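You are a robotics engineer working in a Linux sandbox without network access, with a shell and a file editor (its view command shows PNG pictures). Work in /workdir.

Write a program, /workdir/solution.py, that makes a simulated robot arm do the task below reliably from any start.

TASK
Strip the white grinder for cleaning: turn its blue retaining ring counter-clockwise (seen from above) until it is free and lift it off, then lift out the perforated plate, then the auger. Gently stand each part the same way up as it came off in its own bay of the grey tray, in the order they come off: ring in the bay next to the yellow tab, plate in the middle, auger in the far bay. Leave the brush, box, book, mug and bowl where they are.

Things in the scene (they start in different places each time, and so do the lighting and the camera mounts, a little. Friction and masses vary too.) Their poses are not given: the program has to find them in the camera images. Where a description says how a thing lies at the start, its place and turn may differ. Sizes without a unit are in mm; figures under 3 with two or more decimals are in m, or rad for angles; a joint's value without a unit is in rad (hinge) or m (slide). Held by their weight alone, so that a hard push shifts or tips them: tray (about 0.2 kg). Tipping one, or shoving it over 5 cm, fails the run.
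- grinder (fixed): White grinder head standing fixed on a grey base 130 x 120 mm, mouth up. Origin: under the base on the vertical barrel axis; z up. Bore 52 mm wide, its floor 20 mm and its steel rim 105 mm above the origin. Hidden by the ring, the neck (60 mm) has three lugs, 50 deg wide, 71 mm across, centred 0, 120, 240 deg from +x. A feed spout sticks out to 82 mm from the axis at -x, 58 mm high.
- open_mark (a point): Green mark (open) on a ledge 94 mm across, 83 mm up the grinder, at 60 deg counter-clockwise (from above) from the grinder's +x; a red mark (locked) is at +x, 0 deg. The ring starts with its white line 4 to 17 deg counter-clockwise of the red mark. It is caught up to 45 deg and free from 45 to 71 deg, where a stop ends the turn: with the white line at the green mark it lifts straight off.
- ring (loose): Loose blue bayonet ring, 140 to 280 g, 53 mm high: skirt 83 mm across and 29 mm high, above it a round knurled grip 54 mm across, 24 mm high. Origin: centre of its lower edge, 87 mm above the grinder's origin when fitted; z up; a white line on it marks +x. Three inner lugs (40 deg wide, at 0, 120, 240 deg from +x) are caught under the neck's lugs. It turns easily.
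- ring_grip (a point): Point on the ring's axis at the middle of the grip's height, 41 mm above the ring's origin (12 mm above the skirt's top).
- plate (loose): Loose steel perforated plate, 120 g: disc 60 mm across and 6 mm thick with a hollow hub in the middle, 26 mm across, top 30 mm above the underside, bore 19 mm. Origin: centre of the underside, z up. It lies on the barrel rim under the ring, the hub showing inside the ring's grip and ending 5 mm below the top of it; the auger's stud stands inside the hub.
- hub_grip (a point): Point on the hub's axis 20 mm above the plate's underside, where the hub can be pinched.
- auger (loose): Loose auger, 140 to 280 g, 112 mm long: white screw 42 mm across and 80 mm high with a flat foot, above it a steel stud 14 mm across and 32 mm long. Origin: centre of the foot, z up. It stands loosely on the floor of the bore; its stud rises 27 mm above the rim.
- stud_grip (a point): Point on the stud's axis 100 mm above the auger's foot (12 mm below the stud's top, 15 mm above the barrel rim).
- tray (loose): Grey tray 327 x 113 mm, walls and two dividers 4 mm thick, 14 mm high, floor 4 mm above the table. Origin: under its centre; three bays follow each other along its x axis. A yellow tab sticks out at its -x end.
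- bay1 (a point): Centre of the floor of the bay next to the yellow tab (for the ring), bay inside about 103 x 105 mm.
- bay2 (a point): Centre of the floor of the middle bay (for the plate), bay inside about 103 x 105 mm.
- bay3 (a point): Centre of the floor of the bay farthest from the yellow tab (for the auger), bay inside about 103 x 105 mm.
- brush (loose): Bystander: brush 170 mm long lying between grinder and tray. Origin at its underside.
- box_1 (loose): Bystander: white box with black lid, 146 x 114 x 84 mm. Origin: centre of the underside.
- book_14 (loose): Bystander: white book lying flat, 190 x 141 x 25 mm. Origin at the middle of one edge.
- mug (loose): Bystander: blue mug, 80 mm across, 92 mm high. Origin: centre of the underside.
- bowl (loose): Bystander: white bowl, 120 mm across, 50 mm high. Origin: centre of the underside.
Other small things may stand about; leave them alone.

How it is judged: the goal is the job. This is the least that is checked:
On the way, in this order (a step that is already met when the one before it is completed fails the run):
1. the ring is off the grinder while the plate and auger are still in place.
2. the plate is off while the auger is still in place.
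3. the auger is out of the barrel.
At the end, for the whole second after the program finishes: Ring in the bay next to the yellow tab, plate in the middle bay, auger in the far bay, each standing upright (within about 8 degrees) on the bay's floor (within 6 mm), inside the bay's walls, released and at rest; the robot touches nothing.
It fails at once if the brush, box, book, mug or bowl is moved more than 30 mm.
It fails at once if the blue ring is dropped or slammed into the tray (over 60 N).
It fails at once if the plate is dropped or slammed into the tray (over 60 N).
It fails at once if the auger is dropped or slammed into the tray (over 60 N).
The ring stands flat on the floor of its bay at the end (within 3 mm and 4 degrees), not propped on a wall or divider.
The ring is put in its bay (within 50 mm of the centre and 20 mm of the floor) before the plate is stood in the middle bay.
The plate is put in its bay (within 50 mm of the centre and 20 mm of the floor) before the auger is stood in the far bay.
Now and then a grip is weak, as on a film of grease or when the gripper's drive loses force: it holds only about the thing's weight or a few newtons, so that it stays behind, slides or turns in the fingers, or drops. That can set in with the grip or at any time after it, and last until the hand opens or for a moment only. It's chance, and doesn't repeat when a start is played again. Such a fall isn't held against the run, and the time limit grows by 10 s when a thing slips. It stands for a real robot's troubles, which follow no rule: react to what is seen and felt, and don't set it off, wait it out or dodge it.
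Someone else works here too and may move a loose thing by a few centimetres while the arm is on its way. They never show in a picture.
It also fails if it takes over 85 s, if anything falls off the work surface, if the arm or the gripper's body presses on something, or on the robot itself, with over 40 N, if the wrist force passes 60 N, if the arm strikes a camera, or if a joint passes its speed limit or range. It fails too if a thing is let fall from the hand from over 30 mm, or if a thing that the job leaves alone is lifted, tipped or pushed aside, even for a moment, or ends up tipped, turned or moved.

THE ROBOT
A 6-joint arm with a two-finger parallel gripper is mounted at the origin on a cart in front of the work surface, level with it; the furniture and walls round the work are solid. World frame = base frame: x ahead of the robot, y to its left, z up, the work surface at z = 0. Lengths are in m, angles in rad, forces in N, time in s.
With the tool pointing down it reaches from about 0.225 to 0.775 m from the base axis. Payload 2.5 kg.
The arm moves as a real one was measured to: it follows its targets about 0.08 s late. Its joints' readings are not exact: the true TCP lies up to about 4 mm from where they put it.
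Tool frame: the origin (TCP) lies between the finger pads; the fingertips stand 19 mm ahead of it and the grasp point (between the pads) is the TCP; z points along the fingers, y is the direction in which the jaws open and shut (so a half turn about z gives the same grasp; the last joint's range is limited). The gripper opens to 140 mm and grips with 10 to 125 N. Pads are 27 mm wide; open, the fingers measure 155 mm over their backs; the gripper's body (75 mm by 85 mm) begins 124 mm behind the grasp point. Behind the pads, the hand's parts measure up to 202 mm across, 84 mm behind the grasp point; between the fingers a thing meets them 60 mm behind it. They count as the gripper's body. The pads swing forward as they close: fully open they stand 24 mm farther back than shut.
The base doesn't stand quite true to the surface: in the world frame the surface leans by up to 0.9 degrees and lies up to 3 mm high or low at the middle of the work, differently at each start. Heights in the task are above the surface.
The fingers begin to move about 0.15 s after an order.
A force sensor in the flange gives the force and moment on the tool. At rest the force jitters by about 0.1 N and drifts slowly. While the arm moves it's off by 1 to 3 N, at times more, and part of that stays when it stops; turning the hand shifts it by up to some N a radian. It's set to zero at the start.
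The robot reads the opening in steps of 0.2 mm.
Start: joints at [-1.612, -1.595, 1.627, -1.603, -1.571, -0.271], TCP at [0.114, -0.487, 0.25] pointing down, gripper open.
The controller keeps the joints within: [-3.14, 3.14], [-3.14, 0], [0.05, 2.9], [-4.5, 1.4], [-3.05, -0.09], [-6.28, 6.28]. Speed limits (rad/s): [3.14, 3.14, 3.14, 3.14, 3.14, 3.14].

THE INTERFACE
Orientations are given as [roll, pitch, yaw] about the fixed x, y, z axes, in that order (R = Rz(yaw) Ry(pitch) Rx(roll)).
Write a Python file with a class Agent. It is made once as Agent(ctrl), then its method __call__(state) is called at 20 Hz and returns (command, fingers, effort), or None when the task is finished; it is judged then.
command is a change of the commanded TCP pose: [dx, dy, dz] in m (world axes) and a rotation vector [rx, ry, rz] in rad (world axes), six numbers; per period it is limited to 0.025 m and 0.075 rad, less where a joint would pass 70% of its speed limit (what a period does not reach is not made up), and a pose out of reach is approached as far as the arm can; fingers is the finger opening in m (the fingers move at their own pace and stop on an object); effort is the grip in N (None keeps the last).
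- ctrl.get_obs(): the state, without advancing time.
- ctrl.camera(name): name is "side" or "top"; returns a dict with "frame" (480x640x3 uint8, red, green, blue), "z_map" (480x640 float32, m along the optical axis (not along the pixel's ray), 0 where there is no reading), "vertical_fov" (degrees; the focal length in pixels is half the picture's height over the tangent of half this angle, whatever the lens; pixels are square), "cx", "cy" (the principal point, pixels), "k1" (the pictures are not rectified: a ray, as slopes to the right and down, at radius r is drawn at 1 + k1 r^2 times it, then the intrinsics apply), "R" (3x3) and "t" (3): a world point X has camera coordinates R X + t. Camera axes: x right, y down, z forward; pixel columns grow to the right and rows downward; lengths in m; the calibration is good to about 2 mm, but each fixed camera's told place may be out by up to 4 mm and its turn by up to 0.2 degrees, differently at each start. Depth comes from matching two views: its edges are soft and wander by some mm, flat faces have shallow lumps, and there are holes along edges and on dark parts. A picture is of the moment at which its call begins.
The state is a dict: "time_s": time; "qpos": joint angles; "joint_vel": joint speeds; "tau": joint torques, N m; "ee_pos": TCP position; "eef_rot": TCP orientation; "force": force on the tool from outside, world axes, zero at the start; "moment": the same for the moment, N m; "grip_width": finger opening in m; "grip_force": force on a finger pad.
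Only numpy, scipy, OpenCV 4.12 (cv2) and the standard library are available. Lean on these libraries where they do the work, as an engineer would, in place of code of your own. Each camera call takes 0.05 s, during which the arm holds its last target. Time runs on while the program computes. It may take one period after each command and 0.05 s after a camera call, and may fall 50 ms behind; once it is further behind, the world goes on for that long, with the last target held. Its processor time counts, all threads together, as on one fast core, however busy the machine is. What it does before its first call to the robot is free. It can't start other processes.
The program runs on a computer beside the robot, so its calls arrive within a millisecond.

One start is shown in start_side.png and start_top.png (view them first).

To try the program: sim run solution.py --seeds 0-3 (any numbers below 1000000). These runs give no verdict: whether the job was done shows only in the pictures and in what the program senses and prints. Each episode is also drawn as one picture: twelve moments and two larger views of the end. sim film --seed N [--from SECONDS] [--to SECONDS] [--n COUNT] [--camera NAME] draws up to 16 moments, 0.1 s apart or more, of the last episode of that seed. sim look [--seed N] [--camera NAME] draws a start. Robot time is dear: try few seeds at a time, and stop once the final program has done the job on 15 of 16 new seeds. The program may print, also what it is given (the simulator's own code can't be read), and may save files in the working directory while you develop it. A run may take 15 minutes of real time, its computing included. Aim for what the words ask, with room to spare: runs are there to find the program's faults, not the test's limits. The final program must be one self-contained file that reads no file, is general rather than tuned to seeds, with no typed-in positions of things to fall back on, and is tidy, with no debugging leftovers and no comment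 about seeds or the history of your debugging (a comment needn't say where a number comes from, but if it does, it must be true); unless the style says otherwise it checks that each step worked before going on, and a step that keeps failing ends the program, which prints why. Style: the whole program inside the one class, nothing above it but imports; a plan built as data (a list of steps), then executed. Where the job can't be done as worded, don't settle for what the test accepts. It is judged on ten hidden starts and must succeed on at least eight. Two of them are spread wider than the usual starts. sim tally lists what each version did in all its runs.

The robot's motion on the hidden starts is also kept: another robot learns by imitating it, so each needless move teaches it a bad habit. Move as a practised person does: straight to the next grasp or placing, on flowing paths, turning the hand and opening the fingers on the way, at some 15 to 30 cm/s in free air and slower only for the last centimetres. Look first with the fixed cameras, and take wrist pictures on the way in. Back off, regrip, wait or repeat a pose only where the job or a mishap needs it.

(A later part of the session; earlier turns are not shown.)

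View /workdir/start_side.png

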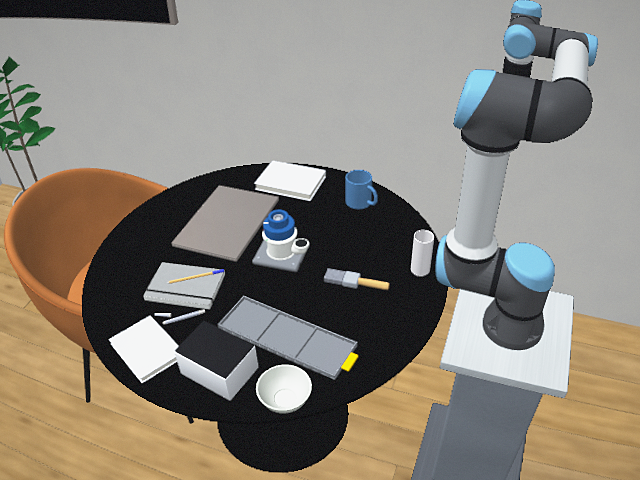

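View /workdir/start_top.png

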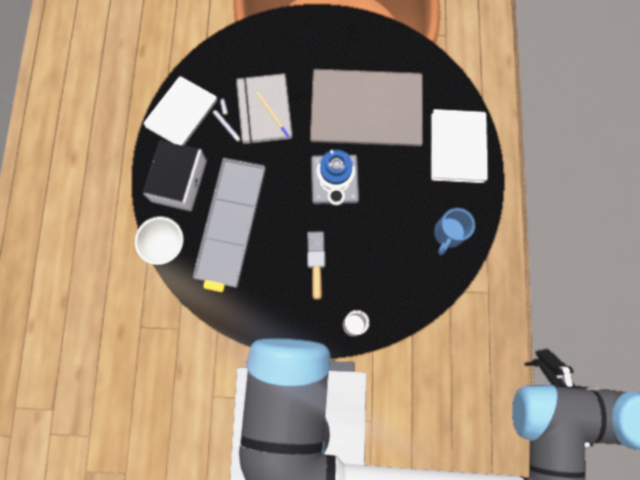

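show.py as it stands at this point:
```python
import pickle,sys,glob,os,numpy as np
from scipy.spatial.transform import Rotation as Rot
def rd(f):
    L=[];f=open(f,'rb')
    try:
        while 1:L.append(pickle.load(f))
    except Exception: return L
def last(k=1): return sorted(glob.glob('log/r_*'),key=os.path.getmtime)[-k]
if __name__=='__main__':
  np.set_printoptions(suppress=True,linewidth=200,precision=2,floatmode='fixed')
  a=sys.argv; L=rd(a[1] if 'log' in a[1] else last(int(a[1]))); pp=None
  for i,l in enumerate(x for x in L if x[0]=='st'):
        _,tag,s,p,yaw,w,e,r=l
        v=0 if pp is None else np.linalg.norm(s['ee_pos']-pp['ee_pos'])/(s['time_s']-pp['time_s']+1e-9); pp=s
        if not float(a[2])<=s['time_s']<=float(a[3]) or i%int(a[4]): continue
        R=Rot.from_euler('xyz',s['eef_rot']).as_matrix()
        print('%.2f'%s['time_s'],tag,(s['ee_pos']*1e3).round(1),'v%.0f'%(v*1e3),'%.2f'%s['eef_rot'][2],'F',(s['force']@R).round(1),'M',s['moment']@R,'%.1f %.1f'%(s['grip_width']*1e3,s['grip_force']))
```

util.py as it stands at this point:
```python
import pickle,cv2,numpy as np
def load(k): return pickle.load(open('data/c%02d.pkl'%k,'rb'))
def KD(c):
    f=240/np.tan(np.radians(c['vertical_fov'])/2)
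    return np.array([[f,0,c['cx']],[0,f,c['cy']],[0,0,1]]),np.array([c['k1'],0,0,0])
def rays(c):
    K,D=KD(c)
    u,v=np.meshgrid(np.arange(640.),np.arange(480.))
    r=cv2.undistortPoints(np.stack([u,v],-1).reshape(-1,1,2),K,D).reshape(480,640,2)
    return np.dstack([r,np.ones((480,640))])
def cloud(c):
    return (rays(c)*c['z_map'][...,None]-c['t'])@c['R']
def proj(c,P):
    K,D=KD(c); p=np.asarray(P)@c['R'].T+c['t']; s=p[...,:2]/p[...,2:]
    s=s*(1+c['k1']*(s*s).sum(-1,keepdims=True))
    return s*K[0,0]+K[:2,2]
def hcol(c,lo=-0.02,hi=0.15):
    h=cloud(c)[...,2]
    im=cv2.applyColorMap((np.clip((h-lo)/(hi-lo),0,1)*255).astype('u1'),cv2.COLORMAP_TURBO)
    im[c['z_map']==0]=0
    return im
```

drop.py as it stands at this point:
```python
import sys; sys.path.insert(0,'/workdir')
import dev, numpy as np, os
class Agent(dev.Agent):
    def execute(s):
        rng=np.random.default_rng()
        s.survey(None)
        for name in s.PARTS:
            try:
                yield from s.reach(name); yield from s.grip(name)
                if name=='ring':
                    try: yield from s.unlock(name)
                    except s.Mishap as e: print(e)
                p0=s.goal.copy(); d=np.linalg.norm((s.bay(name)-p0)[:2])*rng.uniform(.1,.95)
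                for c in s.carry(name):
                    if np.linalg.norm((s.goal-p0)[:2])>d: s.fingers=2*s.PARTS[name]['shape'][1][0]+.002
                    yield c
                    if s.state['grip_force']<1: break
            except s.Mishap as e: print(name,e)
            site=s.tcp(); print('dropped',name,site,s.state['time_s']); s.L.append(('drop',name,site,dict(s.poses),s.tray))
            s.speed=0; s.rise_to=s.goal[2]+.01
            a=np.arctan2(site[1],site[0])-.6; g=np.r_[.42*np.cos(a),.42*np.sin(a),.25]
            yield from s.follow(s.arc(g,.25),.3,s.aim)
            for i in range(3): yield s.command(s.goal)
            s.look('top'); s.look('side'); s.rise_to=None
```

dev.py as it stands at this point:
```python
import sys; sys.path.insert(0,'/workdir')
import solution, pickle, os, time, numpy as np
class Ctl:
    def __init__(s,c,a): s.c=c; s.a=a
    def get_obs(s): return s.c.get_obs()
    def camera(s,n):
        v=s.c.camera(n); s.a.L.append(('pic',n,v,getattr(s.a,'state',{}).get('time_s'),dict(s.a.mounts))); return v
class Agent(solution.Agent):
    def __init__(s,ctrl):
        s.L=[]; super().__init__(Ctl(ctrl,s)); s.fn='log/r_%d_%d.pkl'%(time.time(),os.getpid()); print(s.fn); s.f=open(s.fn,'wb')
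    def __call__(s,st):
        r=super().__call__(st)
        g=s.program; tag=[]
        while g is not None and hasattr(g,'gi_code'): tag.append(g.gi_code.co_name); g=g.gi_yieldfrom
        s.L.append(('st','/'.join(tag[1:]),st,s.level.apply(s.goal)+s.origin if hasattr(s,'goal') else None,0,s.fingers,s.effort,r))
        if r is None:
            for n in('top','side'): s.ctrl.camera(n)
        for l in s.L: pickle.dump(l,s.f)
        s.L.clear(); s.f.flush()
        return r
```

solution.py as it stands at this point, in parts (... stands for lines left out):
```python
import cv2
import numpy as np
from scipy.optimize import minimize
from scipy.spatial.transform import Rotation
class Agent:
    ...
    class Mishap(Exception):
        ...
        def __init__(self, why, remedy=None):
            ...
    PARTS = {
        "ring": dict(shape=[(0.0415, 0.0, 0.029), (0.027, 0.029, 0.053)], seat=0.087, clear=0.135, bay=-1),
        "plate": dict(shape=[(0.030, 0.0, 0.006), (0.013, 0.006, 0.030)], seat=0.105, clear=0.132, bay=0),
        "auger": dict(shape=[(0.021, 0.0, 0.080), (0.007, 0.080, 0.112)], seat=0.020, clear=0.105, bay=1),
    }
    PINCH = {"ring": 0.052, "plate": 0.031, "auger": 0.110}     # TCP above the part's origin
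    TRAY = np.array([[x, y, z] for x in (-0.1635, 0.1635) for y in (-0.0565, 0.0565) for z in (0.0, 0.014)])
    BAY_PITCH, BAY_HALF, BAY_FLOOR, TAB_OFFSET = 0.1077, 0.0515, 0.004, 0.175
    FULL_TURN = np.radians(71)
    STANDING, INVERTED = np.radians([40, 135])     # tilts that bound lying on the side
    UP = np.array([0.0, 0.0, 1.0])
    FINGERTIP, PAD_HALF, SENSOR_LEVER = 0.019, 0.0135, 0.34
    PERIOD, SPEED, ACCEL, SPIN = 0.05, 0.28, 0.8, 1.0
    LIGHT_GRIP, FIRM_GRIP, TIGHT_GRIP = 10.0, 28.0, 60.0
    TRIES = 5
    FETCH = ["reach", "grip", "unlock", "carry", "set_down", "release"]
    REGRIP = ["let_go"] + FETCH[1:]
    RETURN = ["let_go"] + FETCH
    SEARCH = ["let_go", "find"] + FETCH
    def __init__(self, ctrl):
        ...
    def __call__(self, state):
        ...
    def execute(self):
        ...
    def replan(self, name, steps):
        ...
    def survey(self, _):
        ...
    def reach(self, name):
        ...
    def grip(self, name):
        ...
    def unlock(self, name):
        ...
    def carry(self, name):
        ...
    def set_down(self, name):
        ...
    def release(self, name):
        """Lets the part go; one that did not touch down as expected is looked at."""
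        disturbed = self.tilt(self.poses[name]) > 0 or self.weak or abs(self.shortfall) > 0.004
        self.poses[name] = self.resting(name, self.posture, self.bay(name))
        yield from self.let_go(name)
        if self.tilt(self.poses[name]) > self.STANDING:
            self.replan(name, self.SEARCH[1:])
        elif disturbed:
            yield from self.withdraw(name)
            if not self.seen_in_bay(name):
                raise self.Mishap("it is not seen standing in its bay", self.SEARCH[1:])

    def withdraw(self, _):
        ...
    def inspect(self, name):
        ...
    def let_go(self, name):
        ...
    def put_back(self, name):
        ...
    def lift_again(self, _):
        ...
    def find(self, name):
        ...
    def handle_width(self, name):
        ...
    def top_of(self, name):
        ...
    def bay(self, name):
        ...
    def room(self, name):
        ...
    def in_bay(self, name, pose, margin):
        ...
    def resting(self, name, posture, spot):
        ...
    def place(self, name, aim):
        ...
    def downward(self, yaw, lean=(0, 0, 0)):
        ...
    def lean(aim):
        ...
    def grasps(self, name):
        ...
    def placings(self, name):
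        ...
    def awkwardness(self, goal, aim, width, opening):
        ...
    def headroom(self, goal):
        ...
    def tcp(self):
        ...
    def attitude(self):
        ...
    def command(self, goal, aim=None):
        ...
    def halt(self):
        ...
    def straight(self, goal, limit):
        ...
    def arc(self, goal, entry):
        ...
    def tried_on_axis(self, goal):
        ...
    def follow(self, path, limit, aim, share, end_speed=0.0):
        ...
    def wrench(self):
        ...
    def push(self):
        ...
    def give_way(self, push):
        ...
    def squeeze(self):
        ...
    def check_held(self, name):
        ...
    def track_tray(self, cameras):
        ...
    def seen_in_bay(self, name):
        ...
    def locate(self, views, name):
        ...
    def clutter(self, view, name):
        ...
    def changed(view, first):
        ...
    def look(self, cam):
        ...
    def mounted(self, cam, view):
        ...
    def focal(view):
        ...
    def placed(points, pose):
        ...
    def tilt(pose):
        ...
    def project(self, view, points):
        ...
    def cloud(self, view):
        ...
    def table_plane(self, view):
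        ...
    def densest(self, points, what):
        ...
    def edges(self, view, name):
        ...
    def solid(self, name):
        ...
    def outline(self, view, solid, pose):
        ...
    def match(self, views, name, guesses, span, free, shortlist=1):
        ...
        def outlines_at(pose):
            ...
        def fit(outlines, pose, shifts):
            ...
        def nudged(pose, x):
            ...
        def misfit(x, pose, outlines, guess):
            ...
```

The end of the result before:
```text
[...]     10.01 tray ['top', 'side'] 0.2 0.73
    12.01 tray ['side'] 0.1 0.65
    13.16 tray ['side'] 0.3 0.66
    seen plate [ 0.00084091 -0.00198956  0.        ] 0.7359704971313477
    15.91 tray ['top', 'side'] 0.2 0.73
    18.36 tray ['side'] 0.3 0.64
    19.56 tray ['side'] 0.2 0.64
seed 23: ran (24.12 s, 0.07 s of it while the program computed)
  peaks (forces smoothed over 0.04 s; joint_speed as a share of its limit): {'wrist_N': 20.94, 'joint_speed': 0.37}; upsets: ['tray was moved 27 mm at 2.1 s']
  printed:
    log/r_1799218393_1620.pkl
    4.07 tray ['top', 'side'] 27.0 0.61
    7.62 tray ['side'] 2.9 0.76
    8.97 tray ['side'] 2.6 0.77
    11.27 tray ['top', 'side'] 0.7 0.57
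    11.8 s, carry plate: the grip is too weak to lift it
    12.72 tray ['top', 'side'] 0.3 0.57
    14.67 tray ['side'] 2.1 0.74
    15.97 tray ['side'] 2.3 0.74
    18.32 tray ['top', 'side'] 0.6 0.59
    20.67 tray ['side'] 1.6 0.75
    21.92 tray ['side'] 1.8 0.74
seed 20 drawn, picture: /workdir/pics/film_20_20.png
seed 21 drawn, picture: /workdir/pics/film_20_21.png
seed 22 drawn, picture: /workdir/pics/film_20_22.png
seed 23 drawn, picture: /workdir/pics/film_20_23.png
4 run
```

```bash
cd /workdir; cat > fin.py <<'E'
from show import *
from util import *
import solution
rows=[]
for f in sys.argv[1:]:
    L=rd(f); P=[l for l in L if l[0]=='pic']; r=[]
    for p in P[-2:]:
        r.append(cv2.resize(p[2]['frame'][110:370,130:490,::-1],None,fx=1.3,fy=1.3,interpolation=cv2.INTER_CUBIC))
    rows.append(np.vstack(r))
while len(rows)%4: rows.append(rows[0]*0)
cv2.imwrite('a.png',np.vstack([np.hstack(rows[i:i+4]) for i in range(0,len(rows),4)]))
E
python3 fin.py log/r_1799218393_*; python3 show.py log/r_1799218393_1621.pkl 9.9 14.2 2; echo; python3 show.py log/r_1799218393_1620.pkl 11.1 13.6 1
```

View /workdir/a.png

```text
9.96 grip [428.30 -64.60 139.60] v28 -1.28 F [ 0.50 -0.30 -0.50] M [0.04 0.03 0.01] 52.0 0.0
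10.16 grip [428.30 -64.60 138.10] v3 -1.28 F [ 0.20 -0.00 -0.40] M [ 0.03  0.02 -0.00] 42.1 0.0
10.26 grip [428.40 -64.70 138.20] v3 -1.28 F [ 0.20 -0.40 -1.30] M [-0.04 -0.02  0.01] 24.4 12.2
10.36 carry [428.40 -64.70 138.40] v3 -1.28 F [ 1.10 -0.10  0.80] M [0.05 0.08 0.02] 23.0 30.5
10.46 carry [428.20 -64.50 141.10] v39 -1.28 F [ 0.30 -0.20  2.50] M [0.01 0.00 0.00] 23.0 30.5
10.56 carry [428.20 -64.50 148.30] v82 -1.28 F [0.40 0.40 1.70] M [0.02 0.03 0.02] 23.0 30.5
10.66 carry [428.40 -64.40 158.80] v112 -1.28 F [0.00 0.30 2.00] M [0.03 0.01 0.00] 23.0 30.5
10.76 carry [428.70 -64.10 171.60] v130 -1.28 F [1.00 1.00 0.20] M [-0.06  0.14  0.00] 23.0 30.5
10.86 carry [430.50 -58.00 181.40] v124 -1.28 F [1.40 2.40 0.70] M [-0.14  0.25  0.03] 23.0 30.5
10.96 carry [434.70 -41.80 186.60] v195 -1.28 F [0.90 1.50 1.10] M [-0.07  0.15  0.01] 23.0 30.5
11.06 carry [440.60 -18.80 188.00] v250 -1.28 F [-0.10 -0.60  0.60] M [-0.04  0.09 -0.00] 23.0 30.5
11.16 carry [447.20   7.40 186.20] v274 -1.28 F [-0.10 -0.70 -0.10] M [0.02 0.02 0.02] 23.0 30.5
11.26 carry [453.90  33.90 182.10] v276 -1.28 F [ 0.20 -1.20 -0.10] M [ 0.03  0.00 -0.01] 23.0 30.5
11.36 carry [460.50  60.00 176.20] v276 -1.28 F [-0.40  0.20  0.10] M [0.04 0.01 0.01] 23.0 30.5
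11.46 carry [467.10  85.80 168.50] v276 -1.28 F [1.60 0.60 2.50] M [0.02 0.01 0.01] 23.0 30.5
11.56 carry [473.40 110.90 158.90] v276 -1.28 F [ 1.10 -0.50  1.90] M [0.04 0.02 0.03] 23.0 30.5
11.66 carry [479.50 135.00 147.00] v276 -1.28 F [-0.00  0.00  0.60] M [ 0.03 -0.01  0.04] 23.0 30.5
11.76 carry [485.20 157.40 132.00] v276 -1.28 F [ 0.80 -2.00  0.10] M [ 0.08 -0.04  0.01] 23.0 30.5
11.86 carry [489.70 176.00 112.80] v268 -1.28 F [-0.10 -0.30  0.50] M [ 0.13 -0.20  0.02] 23.0 30.5
11.96 carry [491.80 186.00  92.70] v210 -1.28 F [-0.80 -0.00  0.70] M [ 0.15 -0.15  0.00] 23.0 30.5
12.11 set_down [491.90 188.20  74.80] v94 -1.28 F [-0.00  0.40  0.10] M [0.01 0.01 0.02] 23.0 30.5
12.21 set_down [492.30 188.20  67.60] v79 -1.28 F [0.70 0.20 0.90] M [0.03 0.02 0.01] 23.0 30.5
12.31 set_down [492.10 188.10  60.80] v62 -1.28 F [0.70 0.50 1.30] M [0.03 0.03 0.01] 23.0 30.5
12.41 set_down [492.10 188.00  56.10] v42 -1.28 F [0.90 0.90 0.70] M [-0.01  0.07 -0.02] 23.0 29.0
12.51 set_down [492.10 188.00  52.60] v33 -1.28 F [0.50 0.90 0.10] M [0.02 0.05 0.03] 23.9 12.1
12.61 set_down [492.10 188.00  49.50] v30 -1.28 F [0.50 0.30 1.10] M [0.03 0.05 0.02] 22.5 33.8
12.71 set_down [492.10 188.00  46.50] v30 -1.28 F [0.20 0.20 1.00] M [0.02 0.03 0.01] 22.5 33.8
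12.81 set_down [492.10 188.00  43.70] v29 -1.28 F [-0.10 -0.00  0.90] M [ 0.03  0.01 -0.00] 22.5 33.8
12.91 set_down [492.00 188.00  41.00] v26 -1.28 F [-0.30  0.60  0.90] M [0.02 0.02 0.01] 22.5 33.8
13.01 set_down [492.00 188.00  38.80] v20 -1.28 F [0.00 0.40 1.10] M [0.03 0.02 0.01] 22.5 33.8
13.11 set_down [492.30 188.00  37.60] v9 -1.28 F [ -1.10   5.80 -17.50] M [-1.76 -0.26 -0.01] 22.5 35.4
13.26 release/let_go [492.40 188.00  37.80] v3 -1.28 F [-0.30  0.20 -1.70] M [0.19 0.03 0.02] 22.5 34.0
13.36 release/let_go [492.40 188.00  37.80] v0 -1.28 F [-0.50 -0.10 -2.10] M [0.23 0.03 0.00] 22.5 34.1
13.46 release/withdraw/straight/follow [492.10 188.00  37.70] v2 -1.28 F [-0.60  0.70  0.20] M [0.01 0.02 0.00] 44.9 0.0
13.56 release/withdraw/straight/follow [491.90 188.00  40.30] v39 -1.28 F [-0.30  1.10  0.90] M [0.00 0.02 0.03] 52.0 0.0
13.66 release/withdraw/straight/follow [492.00 188.00  49.00] v103 -1.28 F [ 0.30  0.60 -0.00] M [0.02 0.01 0.01] 52.0 0.0
13.76 release/withdraw/straight/follow [492.40 188.10  59.60] v98 -1.28 F [-1.10  0.10 -0.60] M [0.01 0.02 0.01] 52.0 0.0
13.91 reach [492.50 188.20  65.30] v23 -1.28 F [-0.30  0.20 -0.00] M [0.00 0.00 0.01] 52.0 0.0
14.01 reach [492.20 187.90  68.30] v42 -1.28 F [-0.20  0.30  0.90] M [ 0.01 -0.02  0.01] 52.0 0.0
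14.11 reach [491.70 186.20  78.10] v120 -1.28 F [-0.70  0.00  0.70] M [ 0.05 -0.08  0.02] 42.3 0.0

11.12 reach [536.10 213.20 139.30] v39 -1.09 F [-1.60  0.40  0.10] M [ 0.01  0.02 -0.07] 52.0 0.0
11.17 reach [536.10 213.20 137.50] v36 -1.09 F [-1.40 -0.20 -0.10] M [ 0.02  0.01 -0.06] 52.0 0.0
11.22 grip [536.00 213.20 136.10] v29 -1.09 F [-2.10 -0.40 -0.20] M [ 0.01  0.02 -0.06] 52.0 0.0
11.27 grip [536.00 213.20 135.10] v20 -1.09 F [-2.40 -0.10 -0.80] M [ 0.03  0.01 -0.08] 52.0 0.0
11.42 grip [536.10 213.20 134.60] v3 -1.09 F [-2.10 -0.00 -0.60] M [ 0.03  0.02 -0.07] 42.1 0.0
11.47 grip [536.10 213.20 134.60] v0 -1.09 F [-1.90 -0.00 -0.50] M [ 0.03  0.02 -0.07] 29.7 0.0
11.52 grip [536.10 213.20 134.70] v3 -1.09 F [-1.90 -0.50 -1.40] M [ 0.15  0.02 -0.06] 24.8 12.8
11.57 carry [536.20 213.20 134.80] v2 -1.09 F [-2.00 -0.30 -2.20] M [ 0.07  0.00 -0.06] 23.7 30.8
11.62 carry [536.10 213.20 134.90] v2 -1.09 F [-1.90 -0.00  0.70] M [ 0.03  0.02 -0.06] 23.7 30.6
11.67 carry [535.90 213.20 135.60] v14 -1.09 F [-1.60 -0.30  1.60] M [ 0.01  0.01 -0.05] 23.7 30.6
11.72 carry [535.80 213.20 137.50] v38 -1.09 F [-2.10 -0.40  2.00] M [ 0.00  0.02 -0.06] 23.7 30.5
11.77 carry [535.80 213.20 140.60] v63 -1.09 F [-1.10 -0.50  1.50] M [-0.02  0.01 -0.05] 23.7 30.5
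11.82 put_back [535.90 213.30 144.70] v82 -1.09 F [-1.70 -0.90  1.30] M [ 0.01  0.02 -0.07] 24.2 21.6
11.87 put_back [536.00 213.30 149.00] v86 -1.09 F [-1.80 -0.80 -1.40] M [-0.01  0.02 -0.07] 24.4 18.7
11.92 put_back [536.30 213.40 150.70] v34 -1.09 F [-2.20 -0.20 -0.60] M [ 0.02  0.03 -0.08] 24.4 18.4
11.97 put_back [536.20 213.40 150.10] v14 -1.09 F [-1.90 -0.30  0.10] M [ 0.00  0.03 -0.06] 24.4 18.4
12.02 put_back [536.10 213.30 148.70] v28 -1.09 F [-2.30 -0.10  1.10] M [ 0.00  0.02 -0.06] 24.4 18.4
12.07 put_back [536.00 213.30 147.20] v29 -1.09 F [-2.30 -0.70  1.30] M [-0.00  0.03 -0.07] 24.4 18.4
12.12 put_back [536.00 213.30 145.80] v29 -1.09 F [-2.40 -0.00  1.40] M [ 0.01  0.02 -0.08] 24.4 18.4
12.17 put_back [536.00 213.30 144.30] v28 -1.09 F [-2.80  0.00  1.40] M [-0.00  0.02 -0.07] 24.4 18.4
12.22 put_back [536.00 213.30 142.90] v28 -1.09 F [-2.10  0.30  1.00] M [-0.01  0.01 -0.08] 24.4 18.4
12.27 put_back [536.00 213.20 141.50] v28 -1.09 F [-2.30  0.10  0.80] M [-0.01  0.02 -0.07] 24.4 18.4
12.32 put_back [536.00 213.20 140.10] v28 -1.09 F [-1.90 -0.00  0.70] M [-0.01  0.03 -0.07] 24.4 18.4
12.37 put_back [536.00 213.20 138.70] v28 -1.09 F [-2.30  0.00  1.10] M [ 0.00  0.02 -0.08] 24.4 18.4
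12.42 put_back [536.00 213.20 137.30] v28 -1.09 F [-1.30 -0.70  0.60] M [ 0.00  0.02 -0.08] 24.4 18.4
12.47 let_go [536.00 213.20 135.90] v27 -1.09 F [-1.60 -0.40  1.10] M [ 0.00  0.03 -0.07] 24.4 18.4
12.52 let_go [536.00 213.20 134.90] v20 -1.09 F [-1.80 -0.70  1.20] M [ 0.00  0.02 -0.07] 24.4 18.4
12.57 let_go [536.00 213.20 134.70] v6 -1.09 F [-2.10 -0.10 -1.90] M [-0.22 -0.05 -0.07] 24.4 18.3
12.62 let_go [536.10 213.20 134.70] v1 -1.09 F [-2.40 -0.50 -0.80] M [-0.17 -0.03 -0.08] 24.4 18.2
12.67 grip [536.10 213.20 134.60] v1 -1.09 F [-1.90 -0.60  0.40] M [-0.01  0.02 -0.07] 34.3 0.0
12.72 grip [536.10 213.20 134.60] v0 -1.09 F [-2.00 -0.80 -0.10] M [-0.01  0.02 -0.07] 46.7 0.0
12.87 grip [536.10 213.20 134.60] v0 -1.09 F [-1.90 -0.80  0.50] M [-0.00  0.00 -0.08] 42.1 0.0
12.92 grip [536.10 213.20 134.60] v0 -1.09 F [-2.20 -0.60  0.20] M [-0.01  0.02 -0.08] 29.7 0.0
12.97 grip [536.20 213.20 134.70] v2 -1.09 F [-2.20 -0.70 -0.40] M [-0.05  0.01 -0.07] 24.8 12.2
13.02 carry [536.20 213.20 134.80] v2 -1.09 F [-2.10 -0.80 -1.70] M [-0.03  0.01 -0.08] 23.7 30.7
13.07 carry [536.10 213.20 134.90] v2 -1.09 F [-2.20 -0.80  1.90] M [-0.02  0.03 -0.08] 23.7 30.4
13.12 carry [535.90 213.20 135.60] v14 -1.09 F [-2.50 -0.70  2.30] M [-0.02  0.02 -0.08] 23.7 30.4
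13.17 carry [535.80 213.20 137.50] v38 -1.09 F [-2.30 -0.50  2.20] M [-0.00  0.01 -0.09] 23.7 30.4
13.22 carry [535.80 213.20 140.70] v63 -1.09 F [-1.90  0.60  1.40] M [-0.01  0.01 -0.06] 23.7 30.4
13.27 carry [535.90 213.30 144.80] v82 -1.09 F [-1.90  0.10  2.00] M [-0.02  0.03 -0.06] 23.7 30.4
13.32 carry [535.90 213.30 149.60] v97 -1.09 F [-2.10  0.30  1.40] M [-0.02  0.03 -0.07] 23.7 30.4
13.37 carry [535.90 213.30 155.20] v112 -1.09 F [-2.90 -0.10  1.30] M [-0.01  0.02 -0.08] 23.7 30.4
13.42 carry [535.90 213.40 161.60] v128 -1.09 F [-2.10 -0.20  1.60] M [-0.02  0.00 -0.06] 23.7 30.4
13.47 carry [536.00 213.10 168.10] v131 -1.09 F [-2.60  0.00  1.10] M [ 0.05 -0.13 -0.05] 23.7 30.4
13.52 carry [536.10 211.30 173.80] v118 -1.09 F [-3.00 -0.80  0.30] M [ 0.09 -0.24 -0.09] 23.7 30.4
13.57 carry [536.40 207.00 178.20] v124 -1.09 F [-3.10 -1.40  0.10] M [ 0.11 -0.25 -0.08] 23.7 30.4
```

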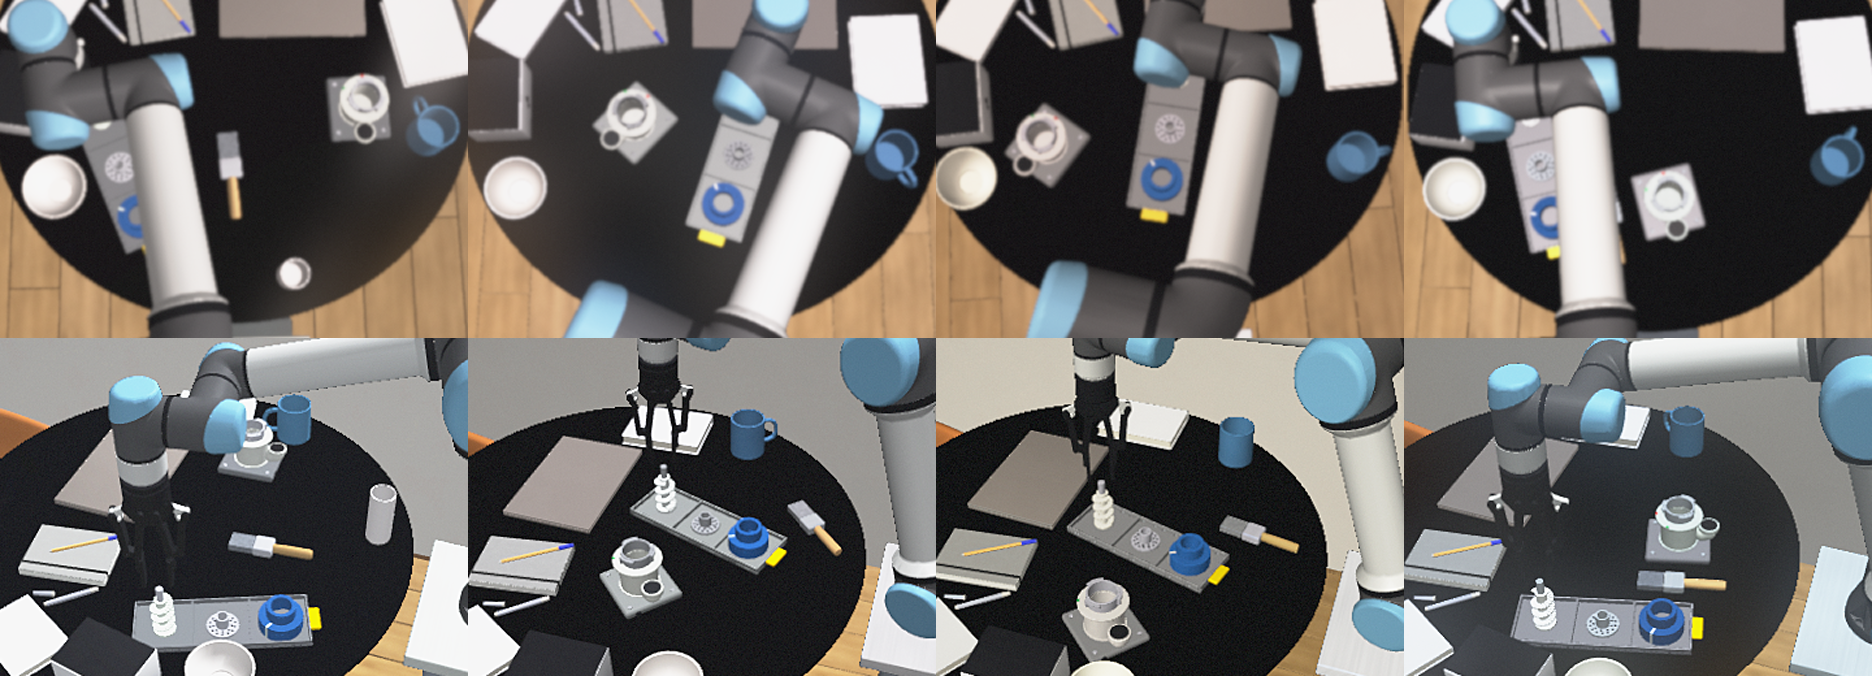

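```bash
cd /workdir; sed -i 's/disturbed = self.tilt(self.poses\[name\]) > 0 or self.weak or abs/disturbed = self.tilt(self.poses[name]) > 0 or abs/' solution.py
cat > drop.py <<'E'
import sys; sys.path.insert(0,'/workdir')
import dev, numpy as np, json
class Agent(dev.Agent):
    def __init__(s,c):
        super().__init__(c); s.rng=np.random.default_rng(); s.todo={k:s.rng.uniform(*v) for k,v in json.load(open('/workdir/drop.json')).items()}; s.until=-1
    def carry(s,name):
        p0=s.goal.copy(); D=np.linalg.norm((s.bay(name)-p0)[:2])
        for c in super().carry(name):
            f=s.todo.get(name)
            if f is not None and (np.linalg.norm((s.goal-p0)[:2])>D*f if f>0 else s.goal[2]-p0[2]>-f):
                del s.todo[name]; s.until=s.state['time_s']+.2; print('DROP',name,round(f,2),s.state['time_s'])
            yield c
    def locate(s,views,name):
        p=super().locate(views,name); s.L.append(('loc',name,views,p)); return p
    def __call__(s,st):
        if st['time_s']<s.until+.25: st=dict(st,grip_force=max(st['grip_force'],28))
        r=super().__call__(st)
        if r is not None and st['time_s']<s.until: r=(r[0],s.grasp['width']+.002,r[2])
        return r
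E
echo '{"ring":[0.1,0.9],"plate":[0.1,0.9],"auger":[0.1,0.9]}' > drop.json
sim run drop.py --seeds 11-13 | grep -v ' tray \['
```

```text
seed 11: ran (41.43 s, 2.78 s of it while the program computed)
  peaks (forces smoothed over 0.04 s; joint_speed as a share of its limit): {'wrist_N': 14.93, 'joint_speed': 0.43}
  printed:
    log/r_1799218462_1753.pkl
    DROP ring 0.69 6.1
    6.5 s, carry ring: it fell from the fingers
    ring [ 0.408 -0.216  0.01  -0.124 -0.052 -0.001] [0.8, 0.66, 0.54]
    seen ring [-0.00094562  0.00021277  0.        ] 0.8431506752967834
    DROP plate 0.79 19.3917
    19.8 s, carry plate: it fell from the fingers
    plate [ 0.507 -0.211  0.005  0.001  0.006  0.   ] [0.87, 0.55]
    DROP auger 0.88 27.25
    27.7 s, set_down auger: it fell from the fingers
    auger [ 0.64  -0.343  0.025  1.221 -0.992  0.163] [0.42, 0.7]
    seen auger [-1.66503906e-04 -3.44360340e-03  3.46944695e-18] 0.5528947114944458
seed 12: stopped at 52.07 s: the program stopped with an error, or used up its computing time (52.07 s, 2.72 s of it while the program computed)
  peaks (forces smoothed over 0.04 s; joint_speed as a share of its limit): {'wrist_N': 20.16, 'joint_speed': 0.38}
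  printed:
    Traceback (most recent call last):
      File "/workdir/drop.py", line 17, in __call__
        r=super().__call__(st)
      File "/workdir/dev.py", line 18, in __call__
        for l in s.L: pickle.dump(l,s.f)
                      ~~~~~~~~~~~^^^^^^^
    OSError: [Errno 27] File too large
    log/r_1799218462_1751.pkl
    DROP ring 0.62 6.5083
    7.0 s, carry ring: it fell from the fingers
    ring [ 0.481  0.099  0.    -0.     0.    -0.   ] [0.79, 0.54, 0.45]
    seen ring [-1.19677734e-03  5.98632812e-04  1.73472348e-18] 0.7555041313171387
    DROP plate 0.66 23.2333
    23.7 s, carry plate: it fell from the fingers
    plate [ 0.533  0.131  0.009  0.28  -0.068 -0.002] [0.79, 0.55]
    seen plate [ 9.25109863e-04 -8.17871094e-06  0.00000000e+00] 0.6978769302368164
    DROP auger 0.13 38.3333
    38.8 s, carry auger: it fell from the fingers
    auger [ 0.532 -0.086  0.024 -0.108 -1.568 -0.109] [0.42, 0.74]
    seen auger [-1.37500000e-03  5.24999989e-03  5.20417043e-18] 0.5521363019943237
seed 13: stopped at 49.73 s: the program stopped with an error, or used up its computing time (49.73 s, 3.08 s of it while the program computed)
  peaks (forces smoothed over 0.04 s; joint_speed as a share of its limit): {'wrist_N': 19.06, 'joint_speed': 0.45}; upsets: ['tray was moved 32 mm at 5.9 s']
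  printed:
    Traceback (most recent call last):
      File "/workdir/drop.py", line 17, in __call__
        r=super().__call__(st)
      File "/workdir/dev.py", line 18, in __call__
        for l in s.L: pickle.dump(l,s.f)
                      ~~~~~~~~~~~^^^^^^^
    OSError: [Errno 27] File too large
    log/r_1799218462_1754.pkl
    DROP ring 0.48 5.8583
    6.3 s, carry ring: it fell from the fingers
    ring [ 0.442  0.068  0.008  0.086 -0.053 -0.   ] [0.8, 0.59, 0.44]
    seen ring [ 1.86425781e-03  1.52197266e-03 -8.67361738e-19] 0.8176265954971313
    DROP plate 0.87 21.4917
    21.9 s, set_down plate: it fell from the fingers
    plate [0.512 0.139 0.011 0.12  0.156 0.003] [0.76, 0.46]
    seen plate [ 1.73437500e-03 -6.95312500e-04  8.67361738e-19] 0.7653920650482178
    DROP auger 0.16 36.25
    36.6 s, carry auger: it fell from the fingers
    auger [ 0.451 -0.063  0.023 -0.392 -1.521  0.015] [0.42, 0.75]
    seen auger [-6.17187500e-04  5.41406239e-03  2.60208521e-18] 0.5848148465156555
seed 11 drawn, picture: /workdir/pics/film_23_11.png
seed 12 drawn, picture: /workdir/pics/film_23_12.png
seed 13 drawn, picture: /workdir/pics/film_23_13.png
3 run
```

```bash
cd /workdir; sed -i "s/s.a.L.append(('pic',n,v,/s.a.L.append(('pic',n,dict(v,z_map=v['z_map'].astype('f2') if len(s.a.poses) else v['z_map']),/; " dev.py; sed -i "s/s.L.append(('loc',name,views,p))/s.L.append(('loc',name,p))/" drop.py; sim film --seed 13 --from 36 --to 49.5 --n 16
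```

View /workdir/pics/film_23_11.png

```text
picture: /workdir/pics/part_0_13.png
```

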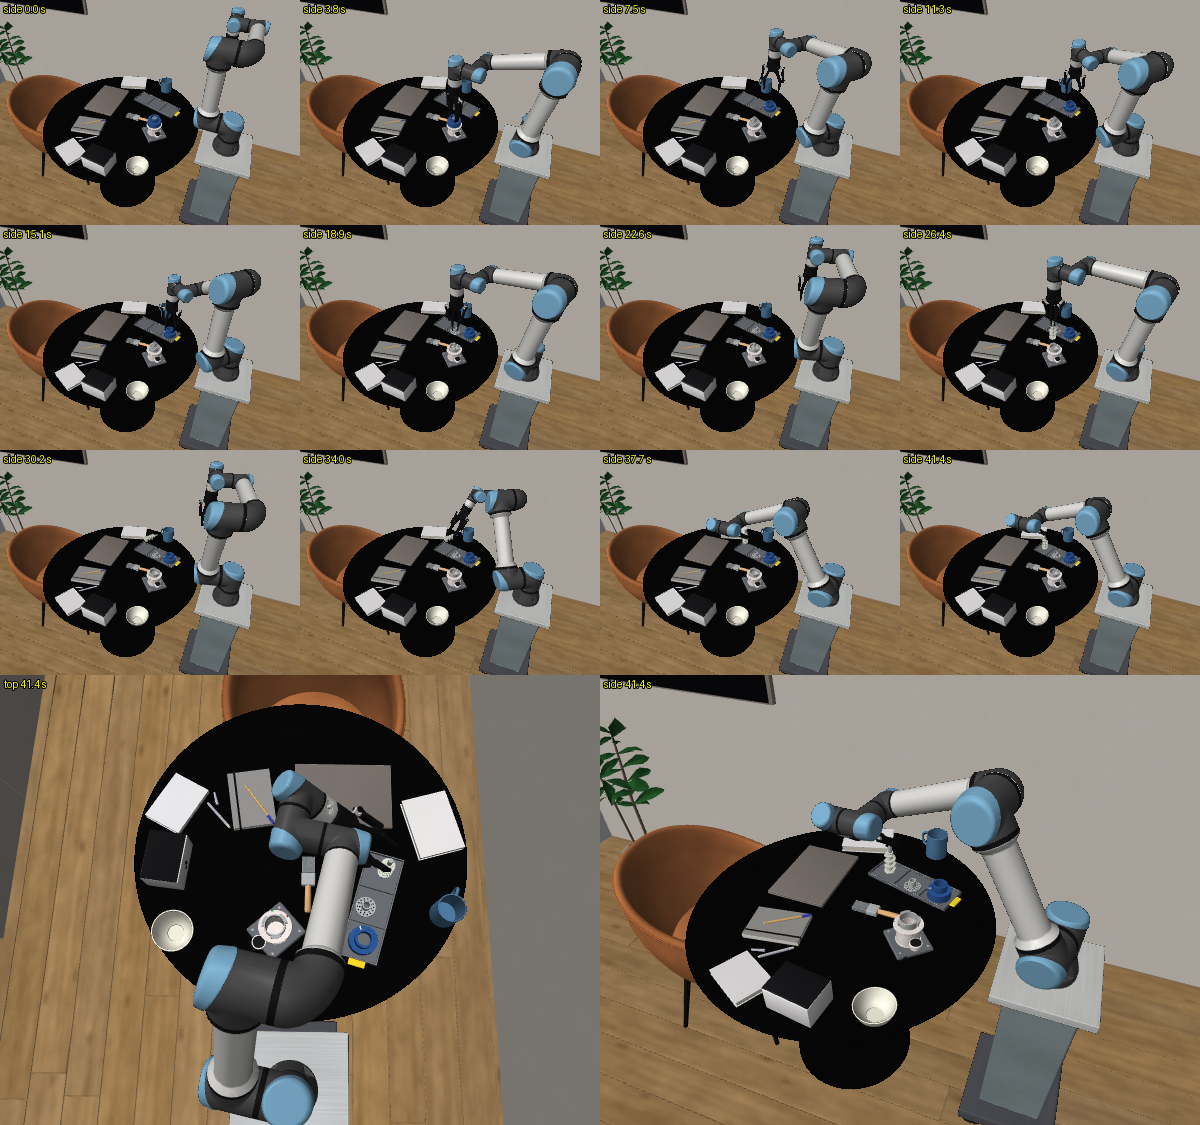

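```bash
cd /workdir; echo '{"ring":[0.52,0.58],"plate":[-0.025,-0.005],"auger":[-0.08,-0.03]}' > drop.json
sim run drop.py --seeds 11 | grep -v ' tray \['
echo '{"ring":[0.68,0.72],"plate":[0.01,0.04],"auger":[0.01,0.04]}' > drop.json
sim run drop.py --seeds 13 | grep -v ' tray \['
echo '{"ring":[-0.05,-0.03]}' > drop.json
sim run drop.py --seeds 30 | grep -v ' tray \['
echo '{"ring":[0.01,0.04]}' > drop.json
sim run drop.py --seeds 31 | grep -v ' tray \['
```

View /workdir/pics/part_0_13.png

```text
seed 11: ran (61.9 s, 5.8 s of it while the program computed)
  peaks (forces smoothed over 0.04 s; joint_speed as a share of its limit): {'wrist_N': 16.17, 'joint_speed': 0.43}
  printed:
    log/r_1799218564_1852.pkl
    DROP ring 0.57 5.95
    6.4 s, carry ring: it fell from the fingers
    ring [ 0.382 -0.325  0.041 -1.446  0.     0.   ] [0.5, 0.58, 0.63]
    13.1 s, grip ring: the fingers closed on nothing
    ring [ 0.381 -0.326  0.041 -1.453 -0.016  0.017] [0.51, 0.57, 0.64]
    seen ring [ 0.0023241  -0.01485016  0.        ] 0.8333207964897156
    23.2 s, release ring: it is not seen standing in its bay
    ring [ 0.41  -0.212  0.004 -0.004 -0.011  0.   ] [0.8, 0.58, 0.4]
    seen ring [ 3.87756348e-04 -1.38854980e-05  0.00000000e+00] 0.8329196572303772
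    DROP plate -0.01 35.0167
    35.5 s, carry plate: it fell from the fingers
    plate [ 0.166 -0.376  0.004  0.002 -0.002 -0.   ] [0.34, 0.33]
    plate [0.439 0.025 0.085 0.001 0.001 0.   ] [0.37, 0.3]
    DROP auger -0.06 48.4167
    48.8 s, carry auger: it fell from the fingers
    auger [ 0.519 -0.211  0.007 -0.123 -0.186 -0.001] [0.38, 0.35]
    auger [ 0.425  0.044  0.086  0.032 -0.054  0.   ] [0.39, 0.29]
seed 11 drawn, picture: /workdir/pics/film_24_11.png
1 run
seed 13: stopped at 95.01 s: out of time (95.01 s, 9.96 s of it while the program computed)
  peaks (forces smoothed over 0.04 s; joint_speed as a share of its limit): {'wrist_N': 19.08, 'joint_speed': 0.52}; upsets: ['tray was moved 32 mm at 5.8 s']
  printed:
    log/r_1799218663_1876.pkl
    DROP ring 0.71 6.1
    6.5 s, carry ring: it fell from the fingers
    ring [ 4.300e-01  2.530e-01  6.000e-02  3.022e+00  1.000e-03 -1.270e-01] [0.44, 0.75, 0.63]
    17.6 s, grip ring: the fingers did not settle on it
    ring [ 4.300e-01  2.540e-01  6.100e-02  3.006e+00  1.000e-03 -1.190e-01] [0.7, 0.75, 0.64]
    ring [ 0.442  0.113  0.062  2.957 -0.003 -0.079] [0.45, 0.74, 0.62]
    ring [ 4.170e-01  1.890e-01  6.300e-02 -2.994e+00 -2.000e-03  4.110e-01] [0.61, 0.74, 0.62]
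    ring [ 4.190e-01  1.900e-01  6.300e-02 -3.019e+00  2.000e-03  3.450e-01] [0.61, 0.74, 0.63]
    ring [ 0.414  0.184  0.063 -2.989  0.006  0.366] [0.59, 0.73, 0.62]
    ring [ 0.418  0.191  0.063 -3.008  0.004  0.322] [0.61, 0.74, 0.63]
    ring [ 4.130e-01  1.860e-01  6.400e-02 -2.964e+00  2.000e-03  4.200e-01] [0.61, 0.73, 0.62]
seed 13 drawn, picture: /workdir/pics/film_25_13.png
1 run
seed 30: ran (31.53 s, 1.83 s of it while the program computed)
  peaks (forces smoothed over 0.04 s; joint_speed as a share of its limit): {'wrist_N': 18.65, 'joint_speed': 0.44}
  printed:
    log/r_1799218813_1899.pkl
    4.3 s, unlock ring: the grip is too weak to turn it to the stop
    DROP ring -0.04 6.8
    7.2 s, carry ring: it fell from the fingers
    ring [ 6.300e-01  5.500e-02  5.700e-02  3.141e+00 -0.000e+00  2.000e-03] [0.39, 0.42, 0.41]
    ring [ 0.608  0.051  0.087 -0.001 -0.001 -0.   ] [0.72, 0.45, 0.46]
    seen ring [ 6.75048828e-04 -2.82995605e-03  2.60208521e-18] 0.7636011838912964
seed 30 drawn, picture: /workdir/pics/film_26_30.png
1 run
seed 31: stopped at 85.00 s: out of time (85.0 s, 9.38 s of it while the program computed)
  peaks (forces smoothed over 0.04 s; joint_speed as a share of its limit): {'wrist_N': 24.54, 'joint_speed': 0.61}
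  printed:
    log/r_1799218872_1927.pkl
    DROP ring 0.02 5.35
    5.8 s, carry ring: it fell from the fingers
    ring [ 4.910e-01 -5.600e-02  5.300e-02 -3.141e+00  0.000e+00 -1.000e-03] [0.69, 0.78, 0.62]
    ring [ 0.462  0.185  0.055  3.134 -0.     0.012] [0.65, 0.69, 0.58]
    ring [ 0.424  0.11   0.059 -3.129 -0.    -0.059] [0.48, 0.78, 0.69]
    ring [ 0.362  0.111  0.07  -3.127 -0.    -0.121] [0.58, 0.8, 0.64]
    ring [ 0.436  0.05   0.065  3.091 -0.     0.167] [0.5, 0.73, 0.65]
    ring [ 4.480e-01  7.400e-02  6.300e-02 -3.067e+00 -2.000e-03 -4.210e-01] [0.56, 0.79, 0.64]
    ring [ 0.448  0.115  0.062 -2.885 -0.008 -0.151] [0.44, 0.76, 0.61]
seed 31 drawn, picture: /workdir/pics/film_27_31.png
1 run
```

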